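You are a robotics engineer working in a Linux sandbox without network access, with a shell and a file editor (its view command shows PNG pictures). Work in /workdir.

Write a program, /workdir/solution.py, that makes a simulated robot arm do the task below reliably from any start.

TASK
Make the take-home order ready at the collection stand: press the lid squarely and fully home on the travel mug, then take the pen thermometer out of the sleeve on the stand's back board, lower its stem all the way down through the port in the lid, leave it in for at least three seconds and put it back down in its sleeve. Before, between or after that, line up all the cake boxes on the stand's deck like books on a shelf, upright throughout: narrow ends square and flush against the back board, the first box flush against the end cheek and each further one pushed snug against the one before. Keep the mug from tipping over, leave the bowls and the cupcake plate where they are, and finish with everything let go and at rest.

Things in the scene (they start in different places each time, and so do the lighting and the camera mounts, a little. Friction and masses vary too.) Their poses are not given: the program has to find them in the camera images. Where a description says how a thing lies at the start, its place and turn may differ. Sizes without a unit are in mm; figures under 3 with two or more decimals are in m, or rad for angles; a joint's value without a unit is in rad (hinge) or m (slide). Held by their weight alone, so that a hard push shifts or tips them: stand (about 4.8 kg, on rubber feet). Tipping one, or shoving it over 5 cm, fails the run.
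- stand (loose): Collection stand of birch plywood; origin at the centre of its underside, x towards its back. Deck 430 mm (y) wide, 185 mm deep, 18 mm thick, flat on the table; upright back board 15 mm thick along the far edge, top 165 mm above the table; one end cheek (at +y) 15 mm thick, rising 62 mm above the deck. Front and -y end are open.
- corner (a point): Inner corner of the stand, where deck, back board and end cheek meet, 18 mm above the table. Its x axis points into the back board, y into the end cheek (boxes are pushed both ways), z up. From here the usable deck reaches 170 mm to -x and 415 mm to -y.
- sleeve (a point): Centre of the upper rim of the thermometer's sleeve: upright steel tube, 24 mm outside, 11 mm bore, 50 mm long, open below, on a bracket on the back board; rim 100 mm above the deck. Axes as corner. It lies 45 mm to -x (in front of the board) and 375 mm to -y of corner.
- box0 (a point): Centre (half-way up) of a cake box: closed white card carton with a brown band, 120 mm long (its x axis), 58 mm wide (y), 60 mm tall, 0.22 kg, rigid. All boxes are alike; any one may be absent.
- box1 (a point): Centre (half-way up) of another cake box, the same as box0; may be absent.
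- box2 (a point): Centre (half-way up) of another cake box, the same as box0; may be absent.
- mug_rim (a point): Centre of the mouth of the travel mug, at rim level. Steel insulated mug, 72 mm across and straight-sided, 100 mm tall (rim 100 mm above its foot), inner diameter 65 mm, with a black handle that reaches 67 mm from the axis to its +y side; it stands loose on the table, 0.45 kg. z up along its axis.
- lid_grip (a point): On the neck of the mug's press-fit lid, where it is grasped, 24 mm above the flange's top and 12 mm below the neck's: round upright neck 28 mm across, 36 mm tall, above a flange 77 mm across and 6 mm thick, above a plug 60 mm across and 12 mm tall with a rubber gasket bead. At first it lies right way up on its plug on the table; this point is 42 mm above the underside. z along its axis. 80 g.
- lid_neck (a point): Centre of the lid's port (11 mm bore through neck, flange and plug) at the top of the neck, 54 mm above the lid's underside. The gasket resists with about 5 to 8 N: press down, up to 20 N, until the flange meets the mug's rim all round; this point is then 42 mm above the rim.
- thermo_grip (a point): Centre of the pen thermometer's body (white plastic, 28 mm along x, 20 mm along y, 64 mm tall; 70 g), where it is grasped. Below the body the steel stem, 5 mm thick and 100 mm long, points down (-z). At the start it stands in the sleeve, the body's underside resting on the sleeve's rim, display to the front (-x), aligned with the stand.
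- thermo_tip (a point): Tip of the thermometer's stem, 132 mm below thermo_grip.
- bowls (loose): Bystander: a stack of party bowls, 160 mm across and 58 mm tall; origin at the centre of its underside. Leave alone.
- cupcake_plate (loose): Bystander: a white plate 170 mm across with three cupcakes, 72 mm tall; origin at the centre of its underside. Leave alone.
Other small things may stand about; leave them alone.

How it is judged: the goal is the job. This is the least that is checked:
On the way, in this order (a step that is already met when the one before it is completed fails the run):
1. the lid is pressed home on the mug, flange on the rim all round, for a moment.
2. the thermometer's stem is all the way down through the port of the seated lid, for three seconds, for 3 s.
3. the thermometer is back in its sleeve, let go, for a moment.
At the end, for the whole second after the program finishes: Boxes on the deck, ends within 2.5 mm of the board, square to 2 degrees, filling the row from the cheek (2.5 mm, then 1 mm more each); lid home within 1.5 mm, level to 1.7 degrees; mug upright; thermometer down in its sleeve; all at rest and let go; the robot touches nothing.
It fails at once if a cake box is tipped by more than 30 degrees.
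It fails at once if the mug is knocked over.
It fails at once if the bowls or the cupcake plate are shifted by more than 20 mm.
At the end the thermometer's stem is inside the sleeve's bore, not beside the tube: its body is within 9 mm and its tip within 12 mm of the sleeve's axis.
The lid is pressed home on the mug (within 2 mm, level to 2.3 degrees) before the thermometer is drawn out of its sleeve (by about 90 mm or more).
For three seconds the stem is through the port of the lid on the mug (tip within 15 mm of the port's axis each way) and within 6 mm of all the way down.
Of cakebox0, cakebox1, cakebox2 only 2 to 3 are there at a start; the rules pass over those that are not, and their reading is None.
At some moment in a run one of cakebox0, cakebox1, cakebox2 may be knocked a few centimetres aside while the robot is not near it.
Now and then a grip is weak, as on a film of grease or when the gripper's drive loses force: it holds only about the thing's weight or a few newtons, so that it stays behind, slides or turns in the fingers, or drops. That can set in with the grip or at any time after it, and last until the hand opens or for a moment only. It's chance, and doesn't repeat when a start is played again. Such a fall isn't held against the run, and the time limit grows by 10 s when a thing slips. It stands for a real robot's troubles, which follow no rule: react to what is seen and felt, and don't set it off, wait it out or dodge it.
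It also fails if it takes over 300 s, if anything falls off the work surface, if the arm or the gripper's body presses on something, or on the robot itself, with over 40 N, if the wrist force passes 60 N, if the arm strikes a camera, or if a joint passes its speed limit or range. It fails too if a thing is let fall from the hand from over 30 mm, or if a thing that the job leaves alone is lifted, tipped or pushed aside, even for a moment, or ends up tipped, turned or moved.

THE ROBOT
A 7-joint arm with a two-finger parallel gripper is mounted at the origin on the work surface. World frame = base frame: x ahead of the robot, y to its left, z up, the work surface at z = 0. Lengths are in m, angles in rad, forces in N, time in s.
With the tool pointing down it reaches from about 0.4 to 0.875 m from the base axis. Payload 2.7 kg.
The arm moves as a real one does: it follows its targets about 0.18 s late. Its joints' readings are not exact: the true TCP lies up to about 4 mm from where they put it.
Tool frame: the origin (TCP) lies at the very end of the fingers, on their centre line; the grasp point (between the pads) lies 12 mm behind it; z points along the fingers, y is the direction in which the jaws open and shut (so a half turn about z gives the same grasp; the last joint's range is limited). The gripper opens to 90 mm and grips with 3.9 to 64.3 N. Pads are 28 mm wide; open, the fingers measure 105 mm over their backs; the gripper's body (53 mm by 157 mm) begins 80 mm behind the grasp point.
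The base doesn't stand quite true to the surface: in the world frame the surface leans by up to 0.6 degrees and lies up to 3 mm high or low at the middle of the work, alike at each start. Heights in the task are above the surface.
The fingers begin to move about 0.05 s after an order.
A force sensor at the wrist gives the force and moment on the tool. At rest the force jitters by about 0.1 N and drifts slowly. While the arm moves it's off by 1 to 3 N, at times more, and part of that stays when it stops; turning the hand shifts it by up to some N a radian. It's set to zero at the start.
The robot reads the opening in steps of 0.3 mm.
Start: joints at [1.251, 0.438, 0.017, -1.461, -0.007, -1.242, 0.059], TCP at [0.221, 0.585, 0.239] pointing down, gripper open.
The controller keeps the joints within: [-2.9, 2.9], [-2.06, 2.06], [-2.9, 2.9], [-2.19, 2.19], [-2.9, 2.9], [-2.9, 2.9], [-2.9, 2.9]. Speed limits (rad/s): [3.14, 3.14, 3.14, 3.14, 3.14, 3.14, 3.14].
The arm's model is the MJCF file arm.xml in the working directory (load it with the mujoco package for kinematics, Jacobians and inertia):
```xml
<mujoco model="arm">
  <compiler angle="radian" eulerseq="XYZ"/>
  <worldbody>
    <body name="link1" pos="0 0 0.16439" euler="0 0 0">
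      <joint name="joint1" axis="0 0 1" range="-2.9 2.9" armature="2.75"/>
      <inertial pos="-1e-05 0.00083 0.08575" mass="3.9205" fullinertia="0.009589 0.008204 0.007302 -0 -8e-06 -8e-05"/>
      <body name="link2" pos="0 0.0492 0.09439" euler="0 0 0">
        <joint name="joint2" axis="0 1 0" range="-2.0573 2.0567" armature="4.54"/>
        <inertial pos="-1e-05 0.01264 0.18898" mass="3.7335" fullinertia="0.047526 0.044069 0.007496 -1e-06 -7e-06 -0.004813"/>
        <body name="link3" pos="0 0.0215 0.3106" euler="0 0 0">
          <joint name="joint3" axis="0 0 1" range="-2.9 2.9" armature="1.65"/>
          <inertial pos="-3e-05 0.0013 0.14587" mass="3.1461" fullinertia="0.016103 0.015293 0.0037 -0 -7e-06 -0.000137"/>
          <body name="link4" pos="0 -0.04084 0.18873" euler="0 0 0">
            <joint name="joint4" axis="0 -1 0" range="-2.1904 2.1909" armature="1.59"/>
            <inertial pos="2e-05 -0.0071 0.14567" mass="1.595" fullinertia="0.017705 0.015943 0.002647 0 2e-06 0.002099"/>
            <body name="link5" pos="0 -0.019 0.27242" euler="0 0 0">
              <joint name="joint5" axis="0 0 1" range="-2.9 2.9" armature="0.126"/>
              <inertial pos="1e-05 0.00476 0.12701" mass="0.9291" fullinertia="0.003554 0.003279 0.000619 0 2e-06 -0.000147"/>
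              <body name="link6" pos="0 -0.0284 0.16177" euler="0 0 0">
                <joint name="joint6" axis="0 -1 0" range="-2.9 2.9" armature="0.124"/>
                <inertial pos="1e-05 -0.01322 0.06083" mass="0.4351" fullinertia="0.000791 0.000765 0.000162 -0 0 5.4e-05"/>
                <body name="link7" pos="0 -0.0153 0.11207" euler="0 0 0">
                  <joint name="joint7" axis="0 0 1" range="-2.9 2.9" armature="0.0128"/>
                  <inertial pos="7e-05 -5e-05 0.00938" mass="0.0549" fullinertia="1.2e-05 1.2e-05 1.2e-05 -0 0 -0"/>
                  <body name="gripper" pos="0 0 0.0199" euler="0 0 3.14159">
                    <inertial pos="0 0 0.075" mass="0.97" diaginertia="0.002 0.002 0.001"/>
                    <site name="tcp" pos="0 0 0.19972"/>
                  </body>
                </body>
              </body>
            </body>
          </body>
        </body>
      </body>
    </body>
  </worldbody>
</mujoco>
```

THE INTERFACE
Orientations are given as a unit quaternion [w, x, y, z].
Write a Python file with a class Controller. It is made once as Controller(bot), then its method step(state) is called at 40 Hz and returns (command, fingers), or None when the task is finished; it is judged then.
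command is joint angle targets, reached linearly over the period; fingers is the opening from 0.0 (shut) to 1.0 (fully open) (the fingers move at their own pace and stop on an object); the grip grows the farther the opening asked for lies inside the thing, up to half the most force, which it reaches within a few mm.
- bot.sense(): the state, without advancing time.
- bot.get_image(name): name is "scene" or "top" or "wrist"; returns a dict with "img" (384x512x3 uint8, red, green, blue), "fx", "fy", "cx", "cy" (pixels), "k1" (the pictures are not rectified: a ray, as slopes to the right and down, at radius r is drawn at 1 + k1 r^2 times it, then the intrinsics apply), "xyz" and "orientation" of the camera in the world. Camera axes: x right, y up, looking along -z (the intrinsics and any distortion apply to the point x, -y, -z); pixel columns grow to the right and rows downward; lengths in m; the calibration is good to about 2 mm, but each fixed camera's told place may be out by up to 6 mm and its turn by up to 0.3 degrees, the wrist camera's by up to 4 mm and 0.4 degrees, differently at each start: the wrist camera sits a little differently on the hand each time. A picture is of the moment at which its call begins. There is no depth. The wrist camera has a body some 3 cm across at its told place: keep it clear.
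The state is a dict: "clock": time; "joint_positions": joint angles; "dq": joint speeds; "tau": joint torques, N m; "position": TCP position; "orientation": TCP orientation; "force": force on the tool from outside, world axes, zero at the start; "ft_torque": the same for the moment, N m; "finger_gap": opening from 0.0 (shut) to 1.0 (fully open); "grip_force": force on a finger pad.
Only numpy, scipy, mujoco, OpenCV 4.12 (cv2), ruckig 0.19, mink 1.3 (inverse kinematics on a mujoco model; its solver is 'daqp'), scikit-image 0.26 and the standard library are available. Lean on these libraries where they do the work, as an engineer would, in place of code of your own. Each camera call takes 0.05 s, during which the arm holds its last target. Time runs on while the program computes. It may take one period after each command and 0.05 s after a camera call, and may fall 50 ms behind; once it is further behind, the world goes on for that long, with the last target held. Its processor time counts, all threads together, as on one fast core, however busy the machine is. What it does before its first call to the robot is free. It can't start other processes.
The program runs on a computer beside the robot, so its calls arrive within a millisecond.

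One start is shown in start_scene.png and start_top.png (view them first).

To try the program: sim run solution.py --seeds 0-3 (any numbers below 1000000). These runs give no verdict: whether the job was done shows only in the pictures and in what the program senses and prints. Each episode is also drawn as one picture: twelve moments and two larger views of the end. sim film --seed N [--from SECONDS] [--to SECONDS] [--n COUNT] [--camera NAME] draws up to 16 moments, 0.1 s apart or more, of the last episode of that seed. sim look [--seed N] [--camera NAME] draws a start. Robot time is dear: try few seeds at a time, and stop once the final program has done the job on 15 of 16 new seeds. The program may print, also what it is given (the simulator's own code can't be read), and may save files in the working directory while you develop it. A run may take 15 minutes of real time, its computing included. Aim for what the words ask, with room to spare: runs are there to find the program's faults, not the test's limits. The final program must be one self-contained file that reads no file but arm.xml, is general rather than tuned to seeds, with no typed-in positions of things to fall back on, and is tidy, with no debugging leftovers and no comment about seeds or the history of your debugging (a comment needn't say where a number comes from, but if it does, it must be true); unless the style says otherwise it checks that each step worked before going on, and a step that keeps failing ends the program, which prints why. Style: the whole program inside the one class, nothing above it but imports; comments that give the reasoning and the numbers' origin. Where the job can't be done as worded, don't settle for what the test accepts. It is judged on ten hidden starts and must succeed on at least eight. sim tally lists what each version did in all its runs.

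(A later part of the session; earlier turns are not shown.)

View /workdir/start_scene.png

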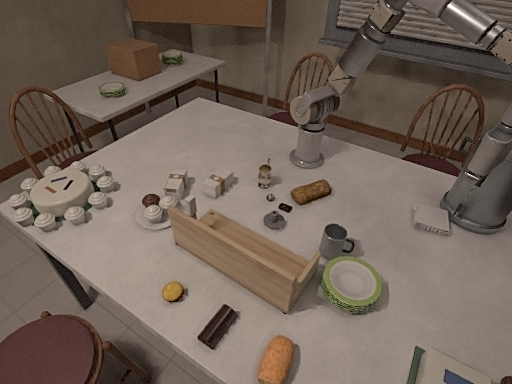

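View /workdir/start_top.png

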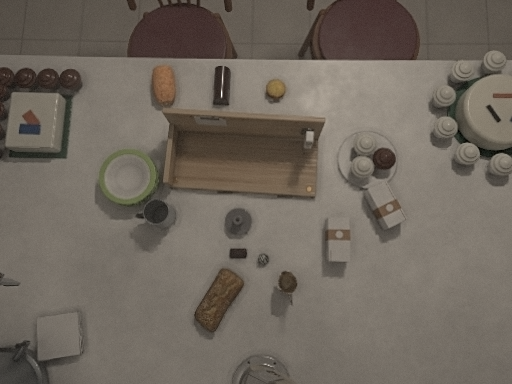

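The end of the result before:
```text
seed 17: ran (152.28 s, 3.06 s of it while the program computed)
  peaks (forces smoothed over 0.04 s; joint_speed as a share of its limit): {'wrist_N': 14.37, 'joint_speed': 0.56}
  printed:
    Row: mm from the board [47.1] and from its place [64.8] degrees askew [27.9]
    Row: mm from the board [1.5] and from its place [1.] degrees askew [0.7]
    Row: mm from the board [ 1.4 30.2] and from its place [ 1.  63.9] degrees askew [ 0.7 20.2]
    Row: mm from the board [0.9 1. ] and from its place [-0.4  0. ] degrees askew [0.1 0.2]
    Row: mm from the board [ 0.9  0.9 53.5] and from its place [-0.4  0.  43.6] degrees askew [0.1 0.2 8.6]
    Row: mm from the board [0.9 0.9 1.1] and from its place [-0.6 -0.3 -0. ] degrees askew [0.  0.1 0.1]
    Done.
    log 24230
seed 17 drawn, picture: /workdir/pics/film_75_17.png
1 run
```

```bash
cd /workdir; md5sum solution.py; time sim run solution.py --seeds 100-115 > f1.txt; python - <<'E'
import re
t=open('/workdir/f1.txt').read()
for b in re.split(r'(?m)^(?=seed \d+:)',t):
    L=[l for l in b.splitlines() if 'printed' not in l and 'drawn' not in l]
    rows=[i for i,l in enumerate(L) if 'Row:' in l]
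    print('\n'.join(l.replace('(forces smoothed over 0.04 s; joint_speed as a share of its limit)','') for i,l in enumerate(L) if i not in rows[:-1]))
E
```

```text
7f429aa7b78594fe45dcff81c09cb235  solution.py

seed 100: ran (146.57 s, 3.77 s of it while the program computed)
  peaks : {'wrist_N': 16.58, 'joint_speed': 0.63}
    Lid: -1.5 mm proud by touch, -1.4 mm by sight, tilted 0.5 degrees.
    Thermometer: 0.8 mm short of all the way down in the lid.
    Thermometer: 0.2 mm short of all the way down in the sleeve.
    Row: mm from the board [0.7 0.6] and from its place [-0.6 -0.2] degrees askew [0. 0.]
    Done.
seed 101: ran (208.38 s, 4.96 s of it while the program computed)
  peaks : {'wrist_N': 15.27, 'joint_speed': 0.74}
    Lid: -1.3 mm proud by touch, -2.0 mm by sight, tilted 1.1 degrees.
    Thermometer: 2.9 mm short of all the way down in the lid.
    Thermometer: -0.5 mm short of all the way down in the sleeve.
    82.7 s, shelving the boxes, try 1: the grip on the box gave way
    160.6 s, shelving the boxes, try 2: the grip on the box gave way
    Row: mm from the board [0.8 0.6 0.5] and from its place [-0.2  0.4  0.7] degrees askew [0.1 0.1 0.1]
    Done.
seed 102: ran (144.22 s, 3.39 s of it while the program computed)
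  peaks : {'wrist_N': 16.19, 'joint_speed': 0.68}
    Lid: 0.6 mm proud by touch, 0.1 mm by sight, tilted 0.3 degrees.
    Thermometer: -1.3 mm short of all the way down in the lid.
    Thermometer: 0.4 mm short of all the way down in the sleeve.
    Row: mm from the board [0.7 0.9] and from its place [-0.3 -0.1] degrees askew [0.3 0.3]
    Done.
seed 103: ran (179.39 s, 3.92 s of it while the program computed)
  peaks : {'wrist_N': 16.57, 'joint_speed': 0.69}
    Lid: -0.9 mm proud by touch, -2.4 mm by sight, tilted 0.8 degrees.
    Thermometer: 1.6 mm short of all the way down in the lid.
    Thermometer: 1.6 mm short of all the way down in the sleeve.
    Row: mm from the board [0.7 0.4 0.5] and from its place [-0.8 -0.5 -0.3] degrees askew [0.  0.  0.1]
    Done.
seed 104: ran (144.88 s, 3.71 s of it while the program computed)
  peaks : {'wrist_N': 16.28, 'joint_speed': 0.57}
    Lid: -1.4 mm proud by touch, -0.8 mm by sight, tilted 0.7 degrees.
    Thermometer: 2.5 mm short of all the way down in the lid.
    Thermometer: 1.8 mm short of all the way down in the sleeve.
    Row: mm from the board [0.5 0.4] and from its place [-0.7 -0.4] degrees askew [0. 0.]
    Done.
seed 105: ran (144.07 s, 4.03 s of it while the program computed)
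  peaks : {'wrist_N': 14.71, 'joint_speed': 0.58}
    Lid: 0.6 mm proud by touch, 0.2 mm by sight, tilted 0.5 degrees.
    Thermometer: 0.6 mm short of all the way down in the lid.
    Thermometer: 0.6 mm short of all the way down in the sleeve.
    Row: mm from the board [0.5 0.4] and from its place [-0.7 -0.4] degrees askew [0.  0.1]
    Done.
seed 106: ran (145.89 s, 4.39 s of it while the program computed)
  peaks : {'wrist_N': 17.17, 'joint_speed': 0.68}
    Lid: 0.3 mm proud by touch, -0.6 mm by sight, tilted 0.4 degrees.
    Thermometer: -4.2 mm short of all the way down in the lid.
    Thermometer: 1.9 mm short of all the way down in the sleeve.
    Row: mm from the board [0.7 0.9] and from its place [-0.   0.3] degrees askew [0.2 0.2]
    Done.
seed 107: ran (147.06 s, 3.43 s of it while the program computed)
  peaks : {'wrist_N': 15.6, 'joint_speed': 0.56}
    Lid: -0.7 mm proud by touch, -1.0 mm by sight, tilted 0.7 degrees.
    Thermometer: -4.1 mm short of all the way down in the lid.
    Thermometer: -2.6 mm short of all the way down in the sleeve.
    Row: mm from the board [0.7 0.7] and from its place [-0.4 -0.1] degrees askew [0.2 0.2]
    Done.
seed 108: ran (142.6 s, 3.65 s of it while the program computed)
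  peaks : {'wrist_N': 16.89, 'joint_speed': 0.58}
    Lid: -0.1 mm proud by touch, 0.6 mm by sight, tilted 0.3 degrees.
    Thermometer: 2.0 mm short of all the way down in the lid.
    Thermometer: 0.7 mm short of all the way down in the sleeve.
    Row: mm from the board [0.6 0.7] and from its place [0.1 0.4] degrees askew [0.4 0.4]
    Done.
seed 109: ran (143.93 s, 3.73 s of it while the program computed)
  peaks : {'wrist_N': 17.64, 'joint_speed': 0.57}
    Lid: -0.6 mm proud by touch, -0.5 mm by sight, tilted 0.4 degrees.
    Thermometer: 2.1 mm short of all the way down in the lid.
    Thermometer: 2.2 mm short of all the way down in the sleeve.
    Row: mm from the board [0.6 0.6] and from its place [-0.5 -0.4] degrees askew [0.1 0.1]
    Done.
seed 110: ran (175.87 s, 4.28 s of it while the program computed)
  peaks : {'wrist_N': 16.47, 'joint_speed': 0.63}
    Lid: -0.5 mm proud by touch, -1.1 mm by sight, tilted 0.6 degrees.
    Thermometer: 2.9 mm short of all the way down in the lid.
    Thermometer: 1.8 mm short of all the way down in the sleeve.
    Row: mm from the board [0.4 0.9 0.5] and from its place [-0.4 -0.   0.1] degrees askew [0.1 0.2 0.1]
    Done.
seed 111: ran (195.38 s, 4.76 s of it while the program computed)
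  peaks : {'wrist_N': 17.66, 'joint_speed': 0.64}
    23.1 s, seating the lid, try 1: the grip on the lid gave way
    Lid: 0.4 mm proud by touch, -1.6 mm by sight, tilted 0.8 degrees.
    Thermometer: 1.0 mm short of all the way down in the lid.
    Thermometer: 1.4 mm short of all the way down in the sleeve.
    Row: mm from the board [0.7 0.5 0.7] and from its place [-0.1  0.2  0.5] degrees askew [0.1 0.1 0.1]
    Done.
seed 112: ran (146.88 s, 3.98 s of it while the program computed)
  peaks : {'wrist_N': 16.6, 'joint_speed': 0.64}
    Lid: 0.7 mm proud by touch, 0.9 mm by sight, tilted 0.4 degrees.
    Thermometer: 0.9 mm short of all the way down in the lid.
    Thermometer: 0.6 mm short of all the way down in the sleeve.
    Row: mm from the board [0.1 0.3] and from its place [-0.3 -0.2] degrees askew [0.3 0.3]
    Done.
seed 113: ran (178.07 s, 4.62 s of it while the program computed)
  peaks : {'wrist_N': 15.0, 'joint_speed': 0.66}
    Lid: -1.1 mm proud by touch, -2.1 mm by sight, tilted 0.7 degrees.
    Thermometer: 1.5 mm short of all the way down in the lid.
    Thermometer: 3.0 mm short of all the way down in the sleeve.
    Row: mm from the board [0.6 0.7 0.8] and from its place [-0.5 -0.5 -0.3] degrees askew [0.2 0.1 0.2]
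    Done.
seed 114: ran (145.07 s, 3.5 s of it while the program computed)
  peaks : {'wrist_N': 15.9, 'joint_speed': 0.71}
    Lid: -0.3 mm proud by touch, 0.3 mm by sight, tilted 0.4 degrees.
    Thermometer: 3.3 mm short of all the way down in the lid.
    Thermometer: 1.4 mm short of all the way down in the sleeve.
    Row: mm from the board [0.5 0.5] and from its place [-0.5 -0.3] degrees askew [0.1 0.1]
    Done.
seed 115: ran (143.26 s, 3.31 s of it while the program computed)
  peaks : {'wrist_N': 18.07, 'joint_speed': 0.64}
    Lid: 1.0 mm proud by touch, 0.2 mm by sight, tilted 0.1 degrees.
    Thermometer: 1.2 mm short of all the way down in the lid.
    Thermometer: 0.8 mm short of all the way down in the sleeve.
    Row: mm from the board [0.8 0.9] and from its place [-0.1  0.1] degrees askew [0.5 0.5]
    Done.
16 run

real	25m40.218s
user	0m0.063s
sys	0m0.012s
```

```bash
cd /workdir; md5sum solution.py; sim tally | tail -30; python -c "
import glob,cv2,os,numpy as np
ims=[]
for s in range(100,116):
    f=max(glob.glob(f'pics/film_*_{s}.png'),key=os.path.getmtime)
    im=cv2.imread(f)[675:]
    cv2.putText(im,str(s),(10,50),0,1,(0,0,255),2)
    ims.append(im)
print(ims[0].shape)
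for k in range(2):
    a=ims[k*8:k*8+8]
    m=np.vstack([np.hstack(a[i:i+2]) for i in range(0,8,2)])
    cv2.imwrite(f'mend{k}.png',m);print(m.shape)
"
```

```text
7f429aa7b78594fe45dcff81c09cb235  solution.py
versions 1-6: 37 runs
version 7, dev/w.py: 1 runs, on seeds 3; peak wrist force 3 N, highest fall 120 mm, largest shift of a thing to be left alone 0 mm
version 8, dev/w.py: 1 runs, on seeds 3; peak wrist force 67 N, highest fall 281 mm, largest shift of a thing to be left alone 3 mm
version 9, dev/w2.py: 5 runs, on seeds 0-4; peak wrist force 4 N, highest fall 117 mm, largest shift of a thing to be left alone 4 mm
version 10, dev/w.py: 8 runs, on seeds 7-14; peak wrist force 17 N, highest fall 0 mm, largest shift of a thing to be left alone 4 mm
version 11, dev/w2.py: 3 runs, on seeds 10-12; peak wrist force 22 N, highest fall 146 mm, largest shift of a thing to be left alone 17 mm
version 12, dev/w2.py: 1 runs, on seeds 10; peak wrist force 18 N, highest fall 129 mm, largest shift of a thing to be left alone 0 mm
version 13, dev/w2.py: 3 runs, on seeds 15-17; peak wrist force 62 N, highest fall 82 mm, largest shift of a thing to be left alone 0 mm
version 14, dev/w2.py: 4 runs, on seeds 16-19; peak wrist force 17 N, highest fall 84 mm, largest shift of a thing to be left alone 0 mm
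version 15, dev/w2.py: 1 runs, on seeds 16; peak wrist force 2 N, highest fall 40 mm, largest shift of a thing to be left alone 0 mm
version 16, dev/w.py: 10 runs, on seeds 20-29; peak wrist force 17 N, highest fall 0 mm, largest shift of a thing to be left alone 2 mm
version 17, dev/w2.py: 1 runs, on seeds 17; peak wrist force 14 N, highest fall 0 mm, largest shift of a thing to be left alone 0 mm
version 18, solution.py as it stands: 16 runs, on seeds 100-115; peak wrist force 18 N, highest fall 0 mm, largest shift of a thing to be left alone 2 mm
(450, 1200, 3)
(1800, 2400, 3)
(1800, 2400, 3)
```

View /workdir/mend0.png

View /workdir/mend1.png

```bash
cd /workdir; cat f1.txt | cut -c1-260 | head -220; sim tally --help 2>&1 | head
```

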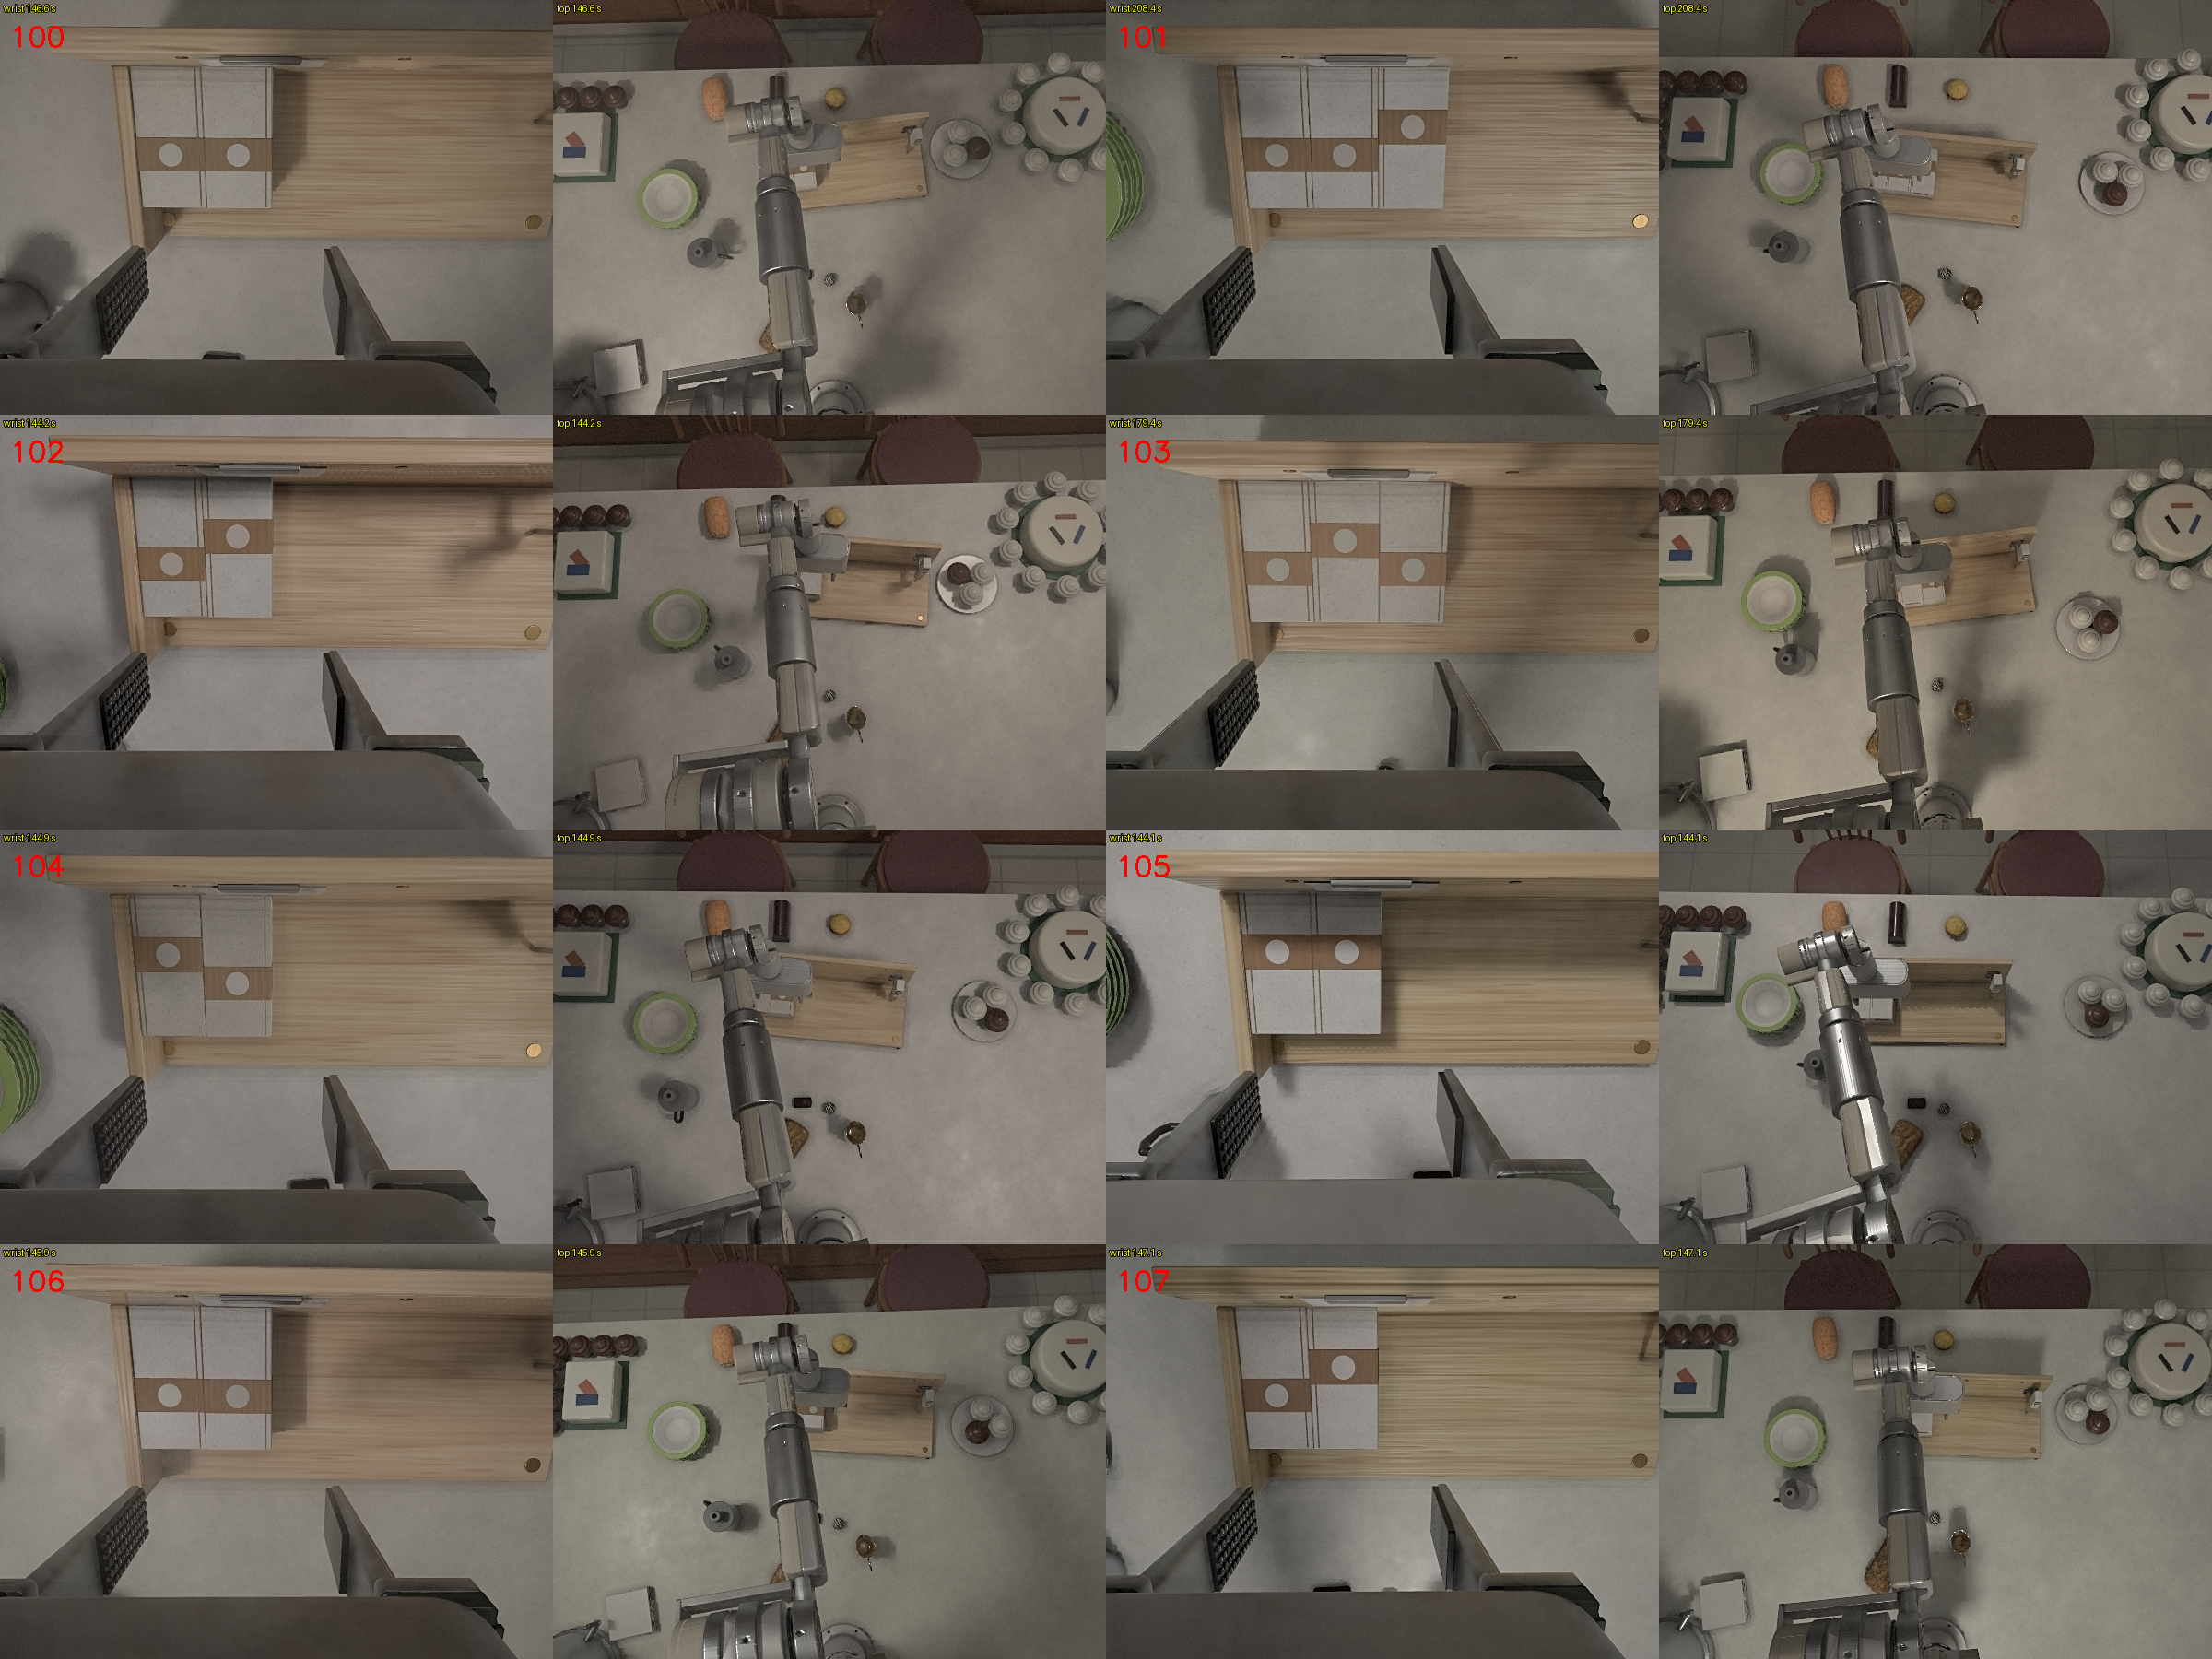

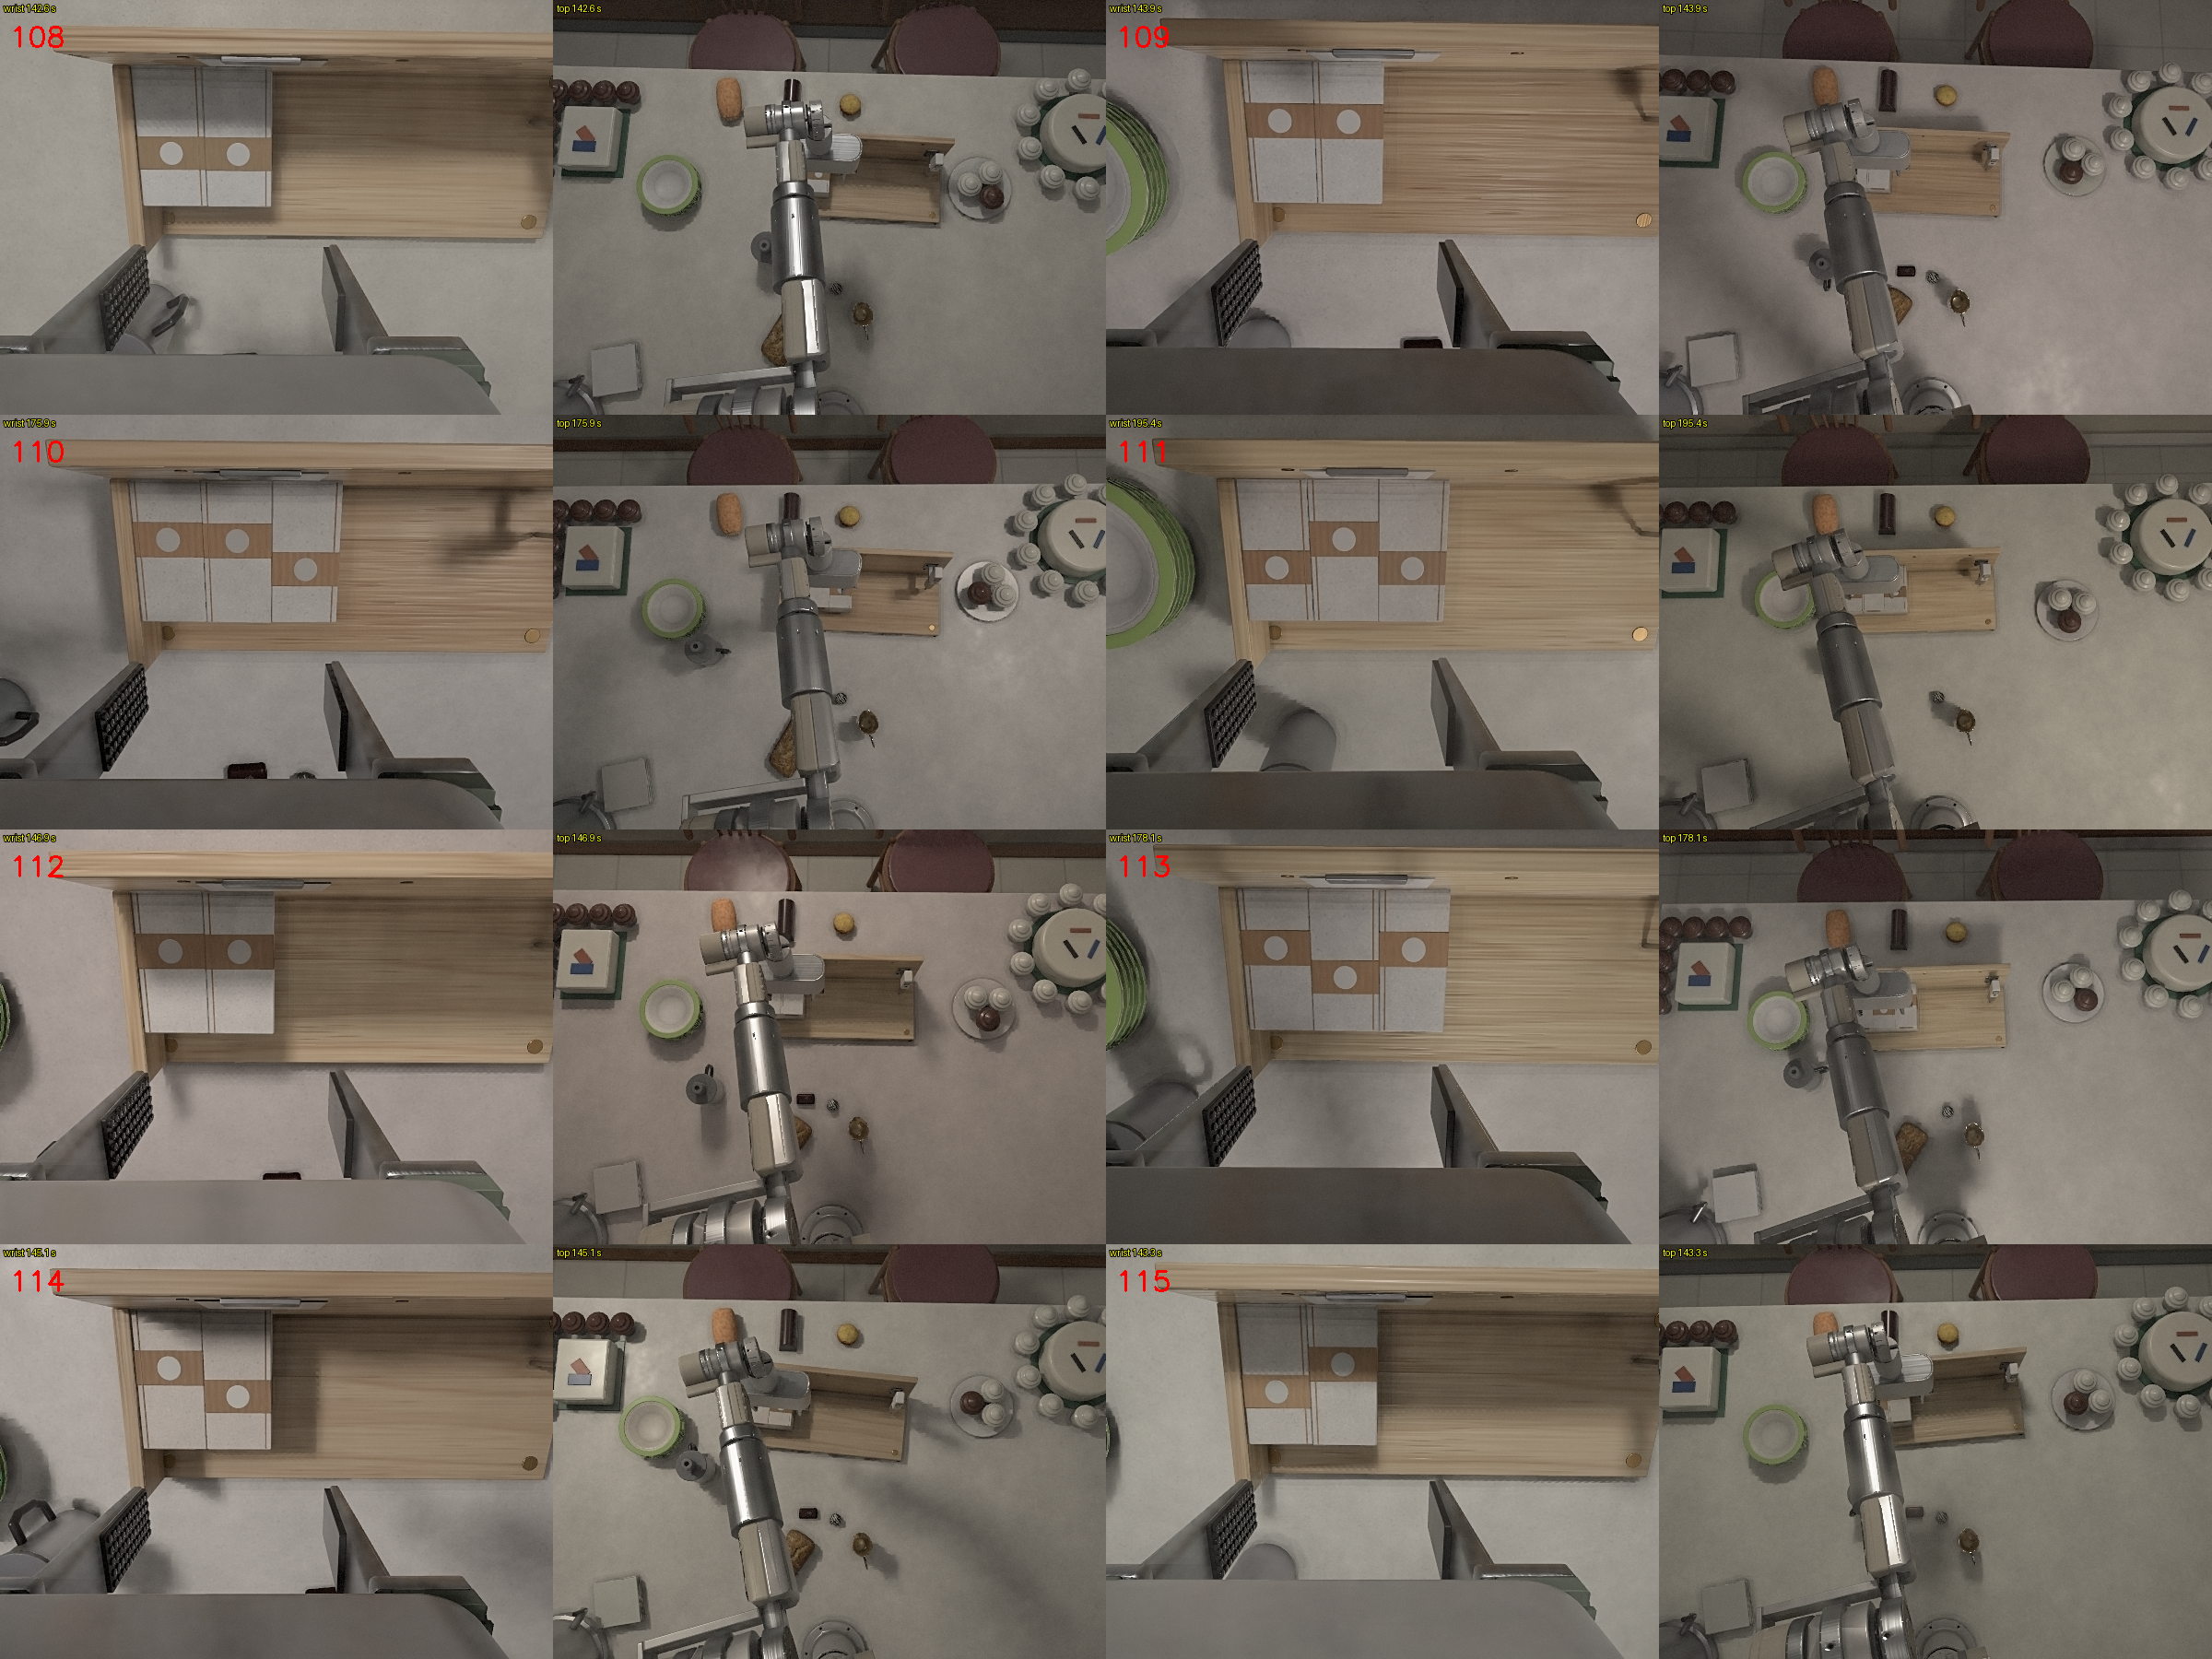

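```text
seed 100: ran (146.57 s, 3.77 s of it while the program computed)
  peaks (forces smoothed over 0.04 s; joint_speed as a share of its limit): {'wrist_N': 16.58, 'joint_speed': 0.63}
  printed:
    Lid: -1.5 mm proud by touch, -1.4 mm by sight, tilted 0.5 degrees.
    Thermometer: 0.8 mm short of all the way down in the lid.
    Thermometer: 0.2 mm short of all the way down in the sleeve.
    Row: mm from the board [3.4] and from its place [15.1] degrees askew [0.1]
    Row: mm from the board [0.9] and from its place [0.2] degrees askew [0.4]
    Row: mm from the board [0.9 5.5] and from its place [ 0.1 14.5] degrees askew [0.4 0.1]
    Row: mm from the board [0.7 0.6] and from its place [-0.6 -0.2] degrees askew [0. 0.]
    Done.
seed 101: ran (208.38 s, 4.96 s of it while the program computed)
  peaks (forces smoothed over 0.04 s; joint_speed as a share of its limit): {'wrist_N': 15.27, 'joint_speed': 0.74}
  printed:
    Lid: -1.3 mm proud by touch, -2.0 mm by sight, tilted 1.1 degrees.
    Thermometer: 2.9 mm short of all the way down in the lid.
    Thermometer: -0.5 mm short of all the way down in the sleeve.
    82.7 s, shelving the boxes, try 1: the grip on the box gave way
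    Row: mm from the board [3.4] and from its place [12.4] degrees askew [0.3]
    Row: mm from the board [0.9] and from its place [0.] degrees askew [0.2]
    Row: mm from the board [0.7 4.4] and from its place [ 0.1 13.2] degrees askew [0.2 0.2]
    Row: mm from the board [0.7 0.6] and from its place [-0.2  0.6] degrees askew [0.1 0.2]
    160.6 s, shelving the boxes, try 2: the grip on the box gave way
    Row: mm from the board [0.8 0.6] and from its place [-0.2  0.6] degrees askew [0.1 0.2]
    Row: mm from the board [0.7 0.5 4.9] and from its place [-0.2  0.6 13.4] degrees askew [0.  0.1 0.1]
    Row: mm from the board [0.8 0.6 0.5] and from its place [-0.2  0.4  0.7] degrees askew [0.1 0.1 0.1]
    Done.
seed 102: ran (144.22 s, 3.39 s of it while the program computed)
  peaks (forces smoothed over 0.04 s; joint_speed as a share of its limit): {'wrist_N': 16.19, 'joint_speed': 0.68}
  printed:
    Lid: 0.6 mm proud by touch, 0.1 mm by sight, tilted 0.3 degrees.
    Thermometer: -1.3 mm short of all the way down in the lid.
    Thermometer: 0.4 mm short of all the way down in the sleeve.
    Row: mm from the board [3.8] and from its place [12.5] degrees askew [0.]
    Row: mm from the board [0.7] and from its place [-0.2] degrees askew [0.3]
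    Row: mm from the board [0.7 4.5] and from its place [-0.2 13.3] degrees askew [0.3 0.2]
    Row: mm from the board [0.7 0.9] and from its place [-0.3 -0.1] degrees askew [0.3 0.3]
    Done.
seed 103: ran (179.39 s, 3.92 s of it while the program computed)
  peaks (forces smoothed over 0.04 s; joint_speed as a share of its limit): {'wrist_N': 16.57, 'joint_speed': 0.69}
  printed:
    Lid: -0.9 mm proud by touch, -2.4 mm by sight, tilted 0.8 degrees.
    Thermometer: 1.6 mm short of all the way down in the lid.
    Thermometer: 1.6 mm short of all the way down in the sleeve.
    Row: mm from the board [4.2] and from its place [15.5] degrees askew [0.2]
    Row: mm from the board [0.8] and from its place [-0.] degrees askew [0.3]
    Row: mm from the board [0.8 4.1] and from its place [-0.1 14.8] degrees askew [0.3 0.1]
    Row: mm from the board [0.6 0.4] and from its place [-0.7 -0.5] degrees askew [0. 0.]
    Row: mm from the board [0.7 0.4 4.3] and from its place [-0.7 -0.5 15.5] degrees askew [0.  0.  0.2]
    Row: mm from the board [0.7 0.4 0.5] and from its place [-0.8 -0.5 -0.3] degrees askew [0.  0.  0.1]
    Done.
seed 104: ran (144.88 s, 3.71 s of it while the program computed)
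  peaks (forces smoothed over 0.04 s; joint_speed as a share of its limit): {'wrist_N': 16.28, 'joint_speed': 0.57}
  printed:
    Lid: -1.4 mm proud by touch, -0.8 mm by sight, tilted 0.7 degrees.
    Thermometer: 2.5 mm short of all the way down in the lid.
    Thermometer: 1.8 mm short of all the way down in the sleeve.
    Row: mm from the board [4.2] and from its place [13.3] degrees askew [0.1]
    Row: mm from the board [0.5] and from its place [-0.3] degrees askew [0.2]
    Row: mm from the board [0.5 4.2] and from its place [-0.3 14.5] degrees askew [0.2 0.1]
    Row: mm from the board [0.5 0.4] and from its place [-0.7 -0.4] degrees askew [0. 0.]
    Done.
seed 105: ran (144.07 s, 4.03 s of it while the program computed)
  peaks (forces smoothed over 0.04 s; joint_speed as a share of its limit): {'wrist_N': 14.71, 'joint_speed': 0.58}
  printed:
    Lid: 0.6 mm proud by touch, 0.2 mm by sight, tilted 0.5 degrees.
    Thermometer: 0.6 mm short of all the way down in the lid.
    Thermometer: 0.6 mm short of all the way down in the sleeve.
    Row: mm from the board [4.4] and from its place [13.8] degrees askew [0.2]
    Row: mm from the board [0.5] and from its place [-0.3] degrees askew [0.2]
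    Row: mm from the board [0.5 4.4] and from its place [-0.3 14.3] degrees askew [0.2 0.1]
    Row: mm from the board [0.5 0.4] and from its place [-0.7 -0.4] degrees askew [0.  0.1]
    Done.
seed 106: ran (145.89 s, 4.39 s of it while the program computed)
  peaks (forces smoothed over 0.04 s; joint_speed as a share of its limit): {'wrist_N': 17.17, 'joint_speed': 0.68}
  printed:
    Lid: 0.3 mm proud by touch, -0.6 mm by sight, tilted 0.4 degrees.
    Thermometer: -4.2 mm short of all the way down in the lid.
    Thermometer: 1.9 mm short of all the way down in the sleeve.
    Row: mm from the board [5.2] and from its place [13.6] degrees askew [0.1]
    Row: mm from the board [0.7] and from its place [-0.] degrees askew [0.2]
    Row: mm from the board [0.7 4.8] and from its place [-0.1 13. ] degrees askew [0.2 0.1]
    Row: mm from the board [0.7 0.9] and from its place [-0.   0.3] degrees askew [0.2 0.2]
    Done.
seed 107: ran (147.06 s, 3.43 s of it while the program computed)
  peaks (forces smoothed over 0.04 s; joint_speed as a share of its limit): {'wrist_N': 15.6, 'joint_speed': 0.56}
  printed:
    Lid: -0.7 mm proud by touch, -1.0 mm by sight, tilted 0.7 degrees.
    Thermometer: -4.1 mm short of all the way down in the lid.
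    Thermometer: -2.6 mm short of all the way down in the sleeve.
    Row: mm from the board [3.6] and from its place [14.7] degrees askew [0.1]
    Row: mm from the board [0.8] and from its place [-0.] degrees askew [0.3]
    Row: mm from the board [0.7 4.3] and from its place [-0.1 14.6] degrees askew [0.3 0.1]
    Row: mm from the board [0.7 0.7] and from its place [-0.4 -0.1] degrees askew [0.2 0.2]
    Done.
seed 108: ran (142.6 s, 3.65 s of it while the program computed)
  peaks (forces smoothed over 0.04 s; joint_speed as a share of its limit): {'wrist_N': 16.89, 'joint_speed': 0.58}
  printed:
    Lid: -0.1 mm proud by touch, 0.6 mm by sight, tilted 0.3 degrees.
    Thermometer: 2.0 mm short of all the way down in the lid.
    Thermometer: 0.7 mm short of all the way down in the sleeve.
    Row: mm from the board [3.9] and from its place [13.5] degrees askew [0.2]
    Row: mm from the board [0.7] and from its place [0.2] degrees askew [0.4]
    Row: mm from the board [0.6 3.9] and from its place [ 0.1 14.1] degrees askew [0.4 0. ]
    Row: mm from the board [0.6 0.7] and from its place [0.1 0.4] degrees askew [0.4 0.4]
    Done.
seed 109: ran (143.93 s, 3.73 s of it while the program computed)
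  peaks (forces smoothed over 0.04 s; joint_speed as a share of its limit): {'wrist_N': 17.64, 'joint_speed': 0.57}
  printed:
    Lid: -0.6 mm proud by touch, -0.5 mm by sight, tilted 0.4 degrees.
    Thermometer: 2.1 mm short of all the way down in the lid.
    Thermometer: 2.2 mm short of all the way down in the sleeve.
    Row: mm from the board [3.7] and from its place [13.] degrees askew [0.1]
    Row: mm from the board [0.7] and from its place [-0.3] degrees askew [0.2]
    Row: mm from the board [0.7 3.8] and from its place [-0.3 12.7] degrees askew [0.2 0.2]
    Row: mm from the board [0.6 0.6] and from its place [-0.5 -0.4] degrees askew [0.1 0.1]
    Done.
seed 110: ran (175.87 s, 4.28 s of it while the program computed)
  peaks (forces smoothed over 0.04 s; joint_speed as a share of its limit): {'wrist_N': 16.47, 'joint_speed': 0.63}
  printed:
    Lid: -0.5 mm proud by touch, -1.1 mm by sight, tilted 0.6 degrees.
    Thermometer: 2.9 mm short of all the way down in the lid.
    Thermometer: 1.8 mm short of all the way down in the sleeve.
    Row: mm from the board [3.8] and from its place [14.3] degrees askew [0.1]
    Row: mm from the board [0.5] and from its place [0.1] degrees askew [0.4]
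    Row: mm from the board [0.6 4. ] and from its place [ 0.1 14.2] degrees askew [0.4 0.1]
    Row: mm from the board [0.5 0.9] and from its place [-0.1  1.3] degrees askew [0.3 0.7]
    Row: mm from the board [0.5 1.  5.1] and from its place [-0.1  1.3 15.8] degrees askew [0.3 0.7 0.1]
    Row: mm from the board [0.4 0.9 0.5] and from its place [-0.4 -0.   0.1] degrees askew [0.1 0.2 0.1]
    Done.
seed 111: ran (195.38 s, 4.76 s of it while the program computed)
  peaks (forces smoothed over 0.04 s; joint_speed as a share of its limit): {'wrist_N': 17.66, 'joint_speed': 0.64}
  printed:
    23.1 s, seating the lid, try 1: the grip on the lid gave way
    Lid: 0.4 mm proud by touch, -1.6 mm by sight, tilted 0.8 degrees.
    Thermometer: 1.0 mm short of all the way down in the lid.
    Thermometer: 1.4 mm short of all the way down in the sleeve.
    Row: mm from the board [4.7] and from its place [13.5] degrees askew [0.1]
    Row: mm from the board [0.7] and from its place [0.2] degrees askew [0.2]
    Row: mm from the board [0.7 5.7] and from its place [ 0.1 14.2] degrees askew [0.2 0.1]
    Row: mm from the board [0.7 0.6] and from its place [-0.2  0.5] degrees askew [0.  0.2]
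    Row: mm from the board [0.7 0.6 6.1] and from its place [-0.3  0.3 14.4] degrees askew [0.  0.2 0.1]
    Row: mm from the board [0.7 0.5 0.7] and from its place [-0.1  0.2  0.5] degrees askew [0.1 0.1 0.1]
    Done.
seed 112: ran (146.88 s, 3.98 s of it while the program computed)
  peaks (forces smoothed over 0.04 s; joint_speed as a share of its limit): {'wrist_N': 16.6, 'joint_speed': 0.64}
  printed:
    Lid: 0.7 mm proud by touch, 0.9 mm by sight, tilted 0.4 degrees.
    Thermometer: 0.9 mm short of all the way down in the lid.
    Thermometer: 0.6 mm short of all the way down in the sleeve.
    Row: mm from the board [4.7] and from its place [13.6] degrees askew [0.2]
    Row: mm from the board [0.1] and from its place [-0.2] degrees askew [0.3]
    Row: mm from the board [0.3 4.2] and from its place [-0.2 14.2] degrees askew [0.3 0.2]
    Row: mm from the board [0.1 0.3] and from its place [-0.3 -0.2] degrees askew [0.3 0.3]
    Done.
seed 113: ran (178.07 s, 4.62 s of it while the program computed)
  peaks (forces smoothed over 0.04 s; joint_speed as a share of its limit): {'wrist_N': 15.0, 'joint_speed': 0.66}
  printed:
    Lid: -1.1 mm proud by touch, -2.1 mm by sight, tilted 0.7 degrees.
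    Thermometer: 1.5 mm short of all the way down in the lid.
    Thermometer: 3.0 mm short of all the way down in the sleeve.
    Row: mm from the board [3.7] and from its place [12.5] degrees askew [0.1]
    Row: mm from the board [0.6] and from its place [-0.5] degrees askew [0.1]
    Row: mm from the board [0.6 2.5] and from its place [-0.4 12.9] degrees askew [0.2 0.2]
    Row: mm from the board [0.6 0.8] and from its place [-0.5 -0.4] degrees askew [0.1 0.2]
    Row: mm from the board [0.6 0.7 4. ] and from its place [-0.5 -0.4 13.1] degrees askew [0.1 0.2 0. ]
    Row: mm from the board [0.6 0.7 0.8] and from its place [-0.5 -0.5 -0.3] degrees askew [0.2 0.1 0.2]
    Done.
seed 114: ran (145.07 s, 3.5 s of it while the program computed)
  peaks (forces smoothed over 0.04 s; joint_speed as a share of its limit): {'wrist_N': 15.9, 'joint_speed': 0.71}
  printed:
    Lid: -0.3 mm proud by touch, 0.3 mm by sight, tilted 0.4 degrees.
    Thermometer: 3.3 mm short of all the way down in the lid.
    Thermometer: 1.4 mm short of all the way down in the sleeve.
    Row: mm from the board [4.7] and from its place [13.3] degrees askew [0.5]
    Row: mm from the board [0.5] and from its place [-0.1] degrees askew [0.3]
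    Row: mm from the board [0.5 5.1] and from its place [-0.1 13.7] degrees askew [0.3 0.5]
    Row: mm from the board [0.5 0.5] and from its place [-0.5 -0.3] degrees askew [0.1 0.1]
    Done.
seed 115: ran (143.26 s, 3.31 s of it while the program computed)
  peaks (forces smoothed over 0.04 s; joint_speed as a share of its limit): {'wrist_N': 18.07, 'joint_speed': 0.64}
  printed:
    Lid: 1.0 mm proud by touch, 0.2 mm by sight, tilted 0.1 degrees.
    Thermometer: 1.2 mm short of all the way down in the lid.
    Thermometer: 0.8 mm short of all the way down in the sleeve.
    Row: mm from the board [3.4] and from its place [12.5] degrees askew [0.]
    Row: mm from the board [0.9] and from its place [0.2] degrees askew [0.6]
    Row: mm from the board [0.9 4.3] and from its place [ 0.3 13.4] degrees askew [0.7 0.2]
    Row: mm from the board [0.8 0.9] and from its place [-0.1  0.1] degrees askew [0.5 0.5]
    Done.
seed 100 drawn, picture: /workdir/pics/film_91_100.png
seed 101 drawn, picture: /workdir/pics/film_91_101.png
seed 102 drawn, picture: /workdir/pics/film_91_102.png
seed 103 drawn, picture: /workdir/pics/film_91_103.png
seed 104 drawn, picture: /workdir/pics/film_91_104.png
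seed 105 drawn, picture: /workdir/pics/film_91_105.png
seed 106 drawn, picture: /workdir/pics/film_91_106.png
seed 107 drawn, picture: /workdir/pics/film_91_107.png
seed 108 drawn, picture: /workdir/pics/film_91_108.png
seed 109 drawn, picture: /workdir/pics/film_91_109.png
seed 110 drawn, picture: /workdir/pics/film_91_110.png
seed 111 drawn, picture: /workdir/pics/film_91_111.png
seed 112 drawn, picture: /workdir/pics/film_91_112.png
seed 113 drawn, picture: /workdir/pics/film_91_113.png
seed 114 drawn, picture: /workdir/pics/film_91_114.png
seed 115 drawn, picture: /workdir/pics/film_91_115.png
16 run
usage: sim tally [-h] [program]

positional arguments:
  program

options:
  -h, --help  show this help message and exit
```

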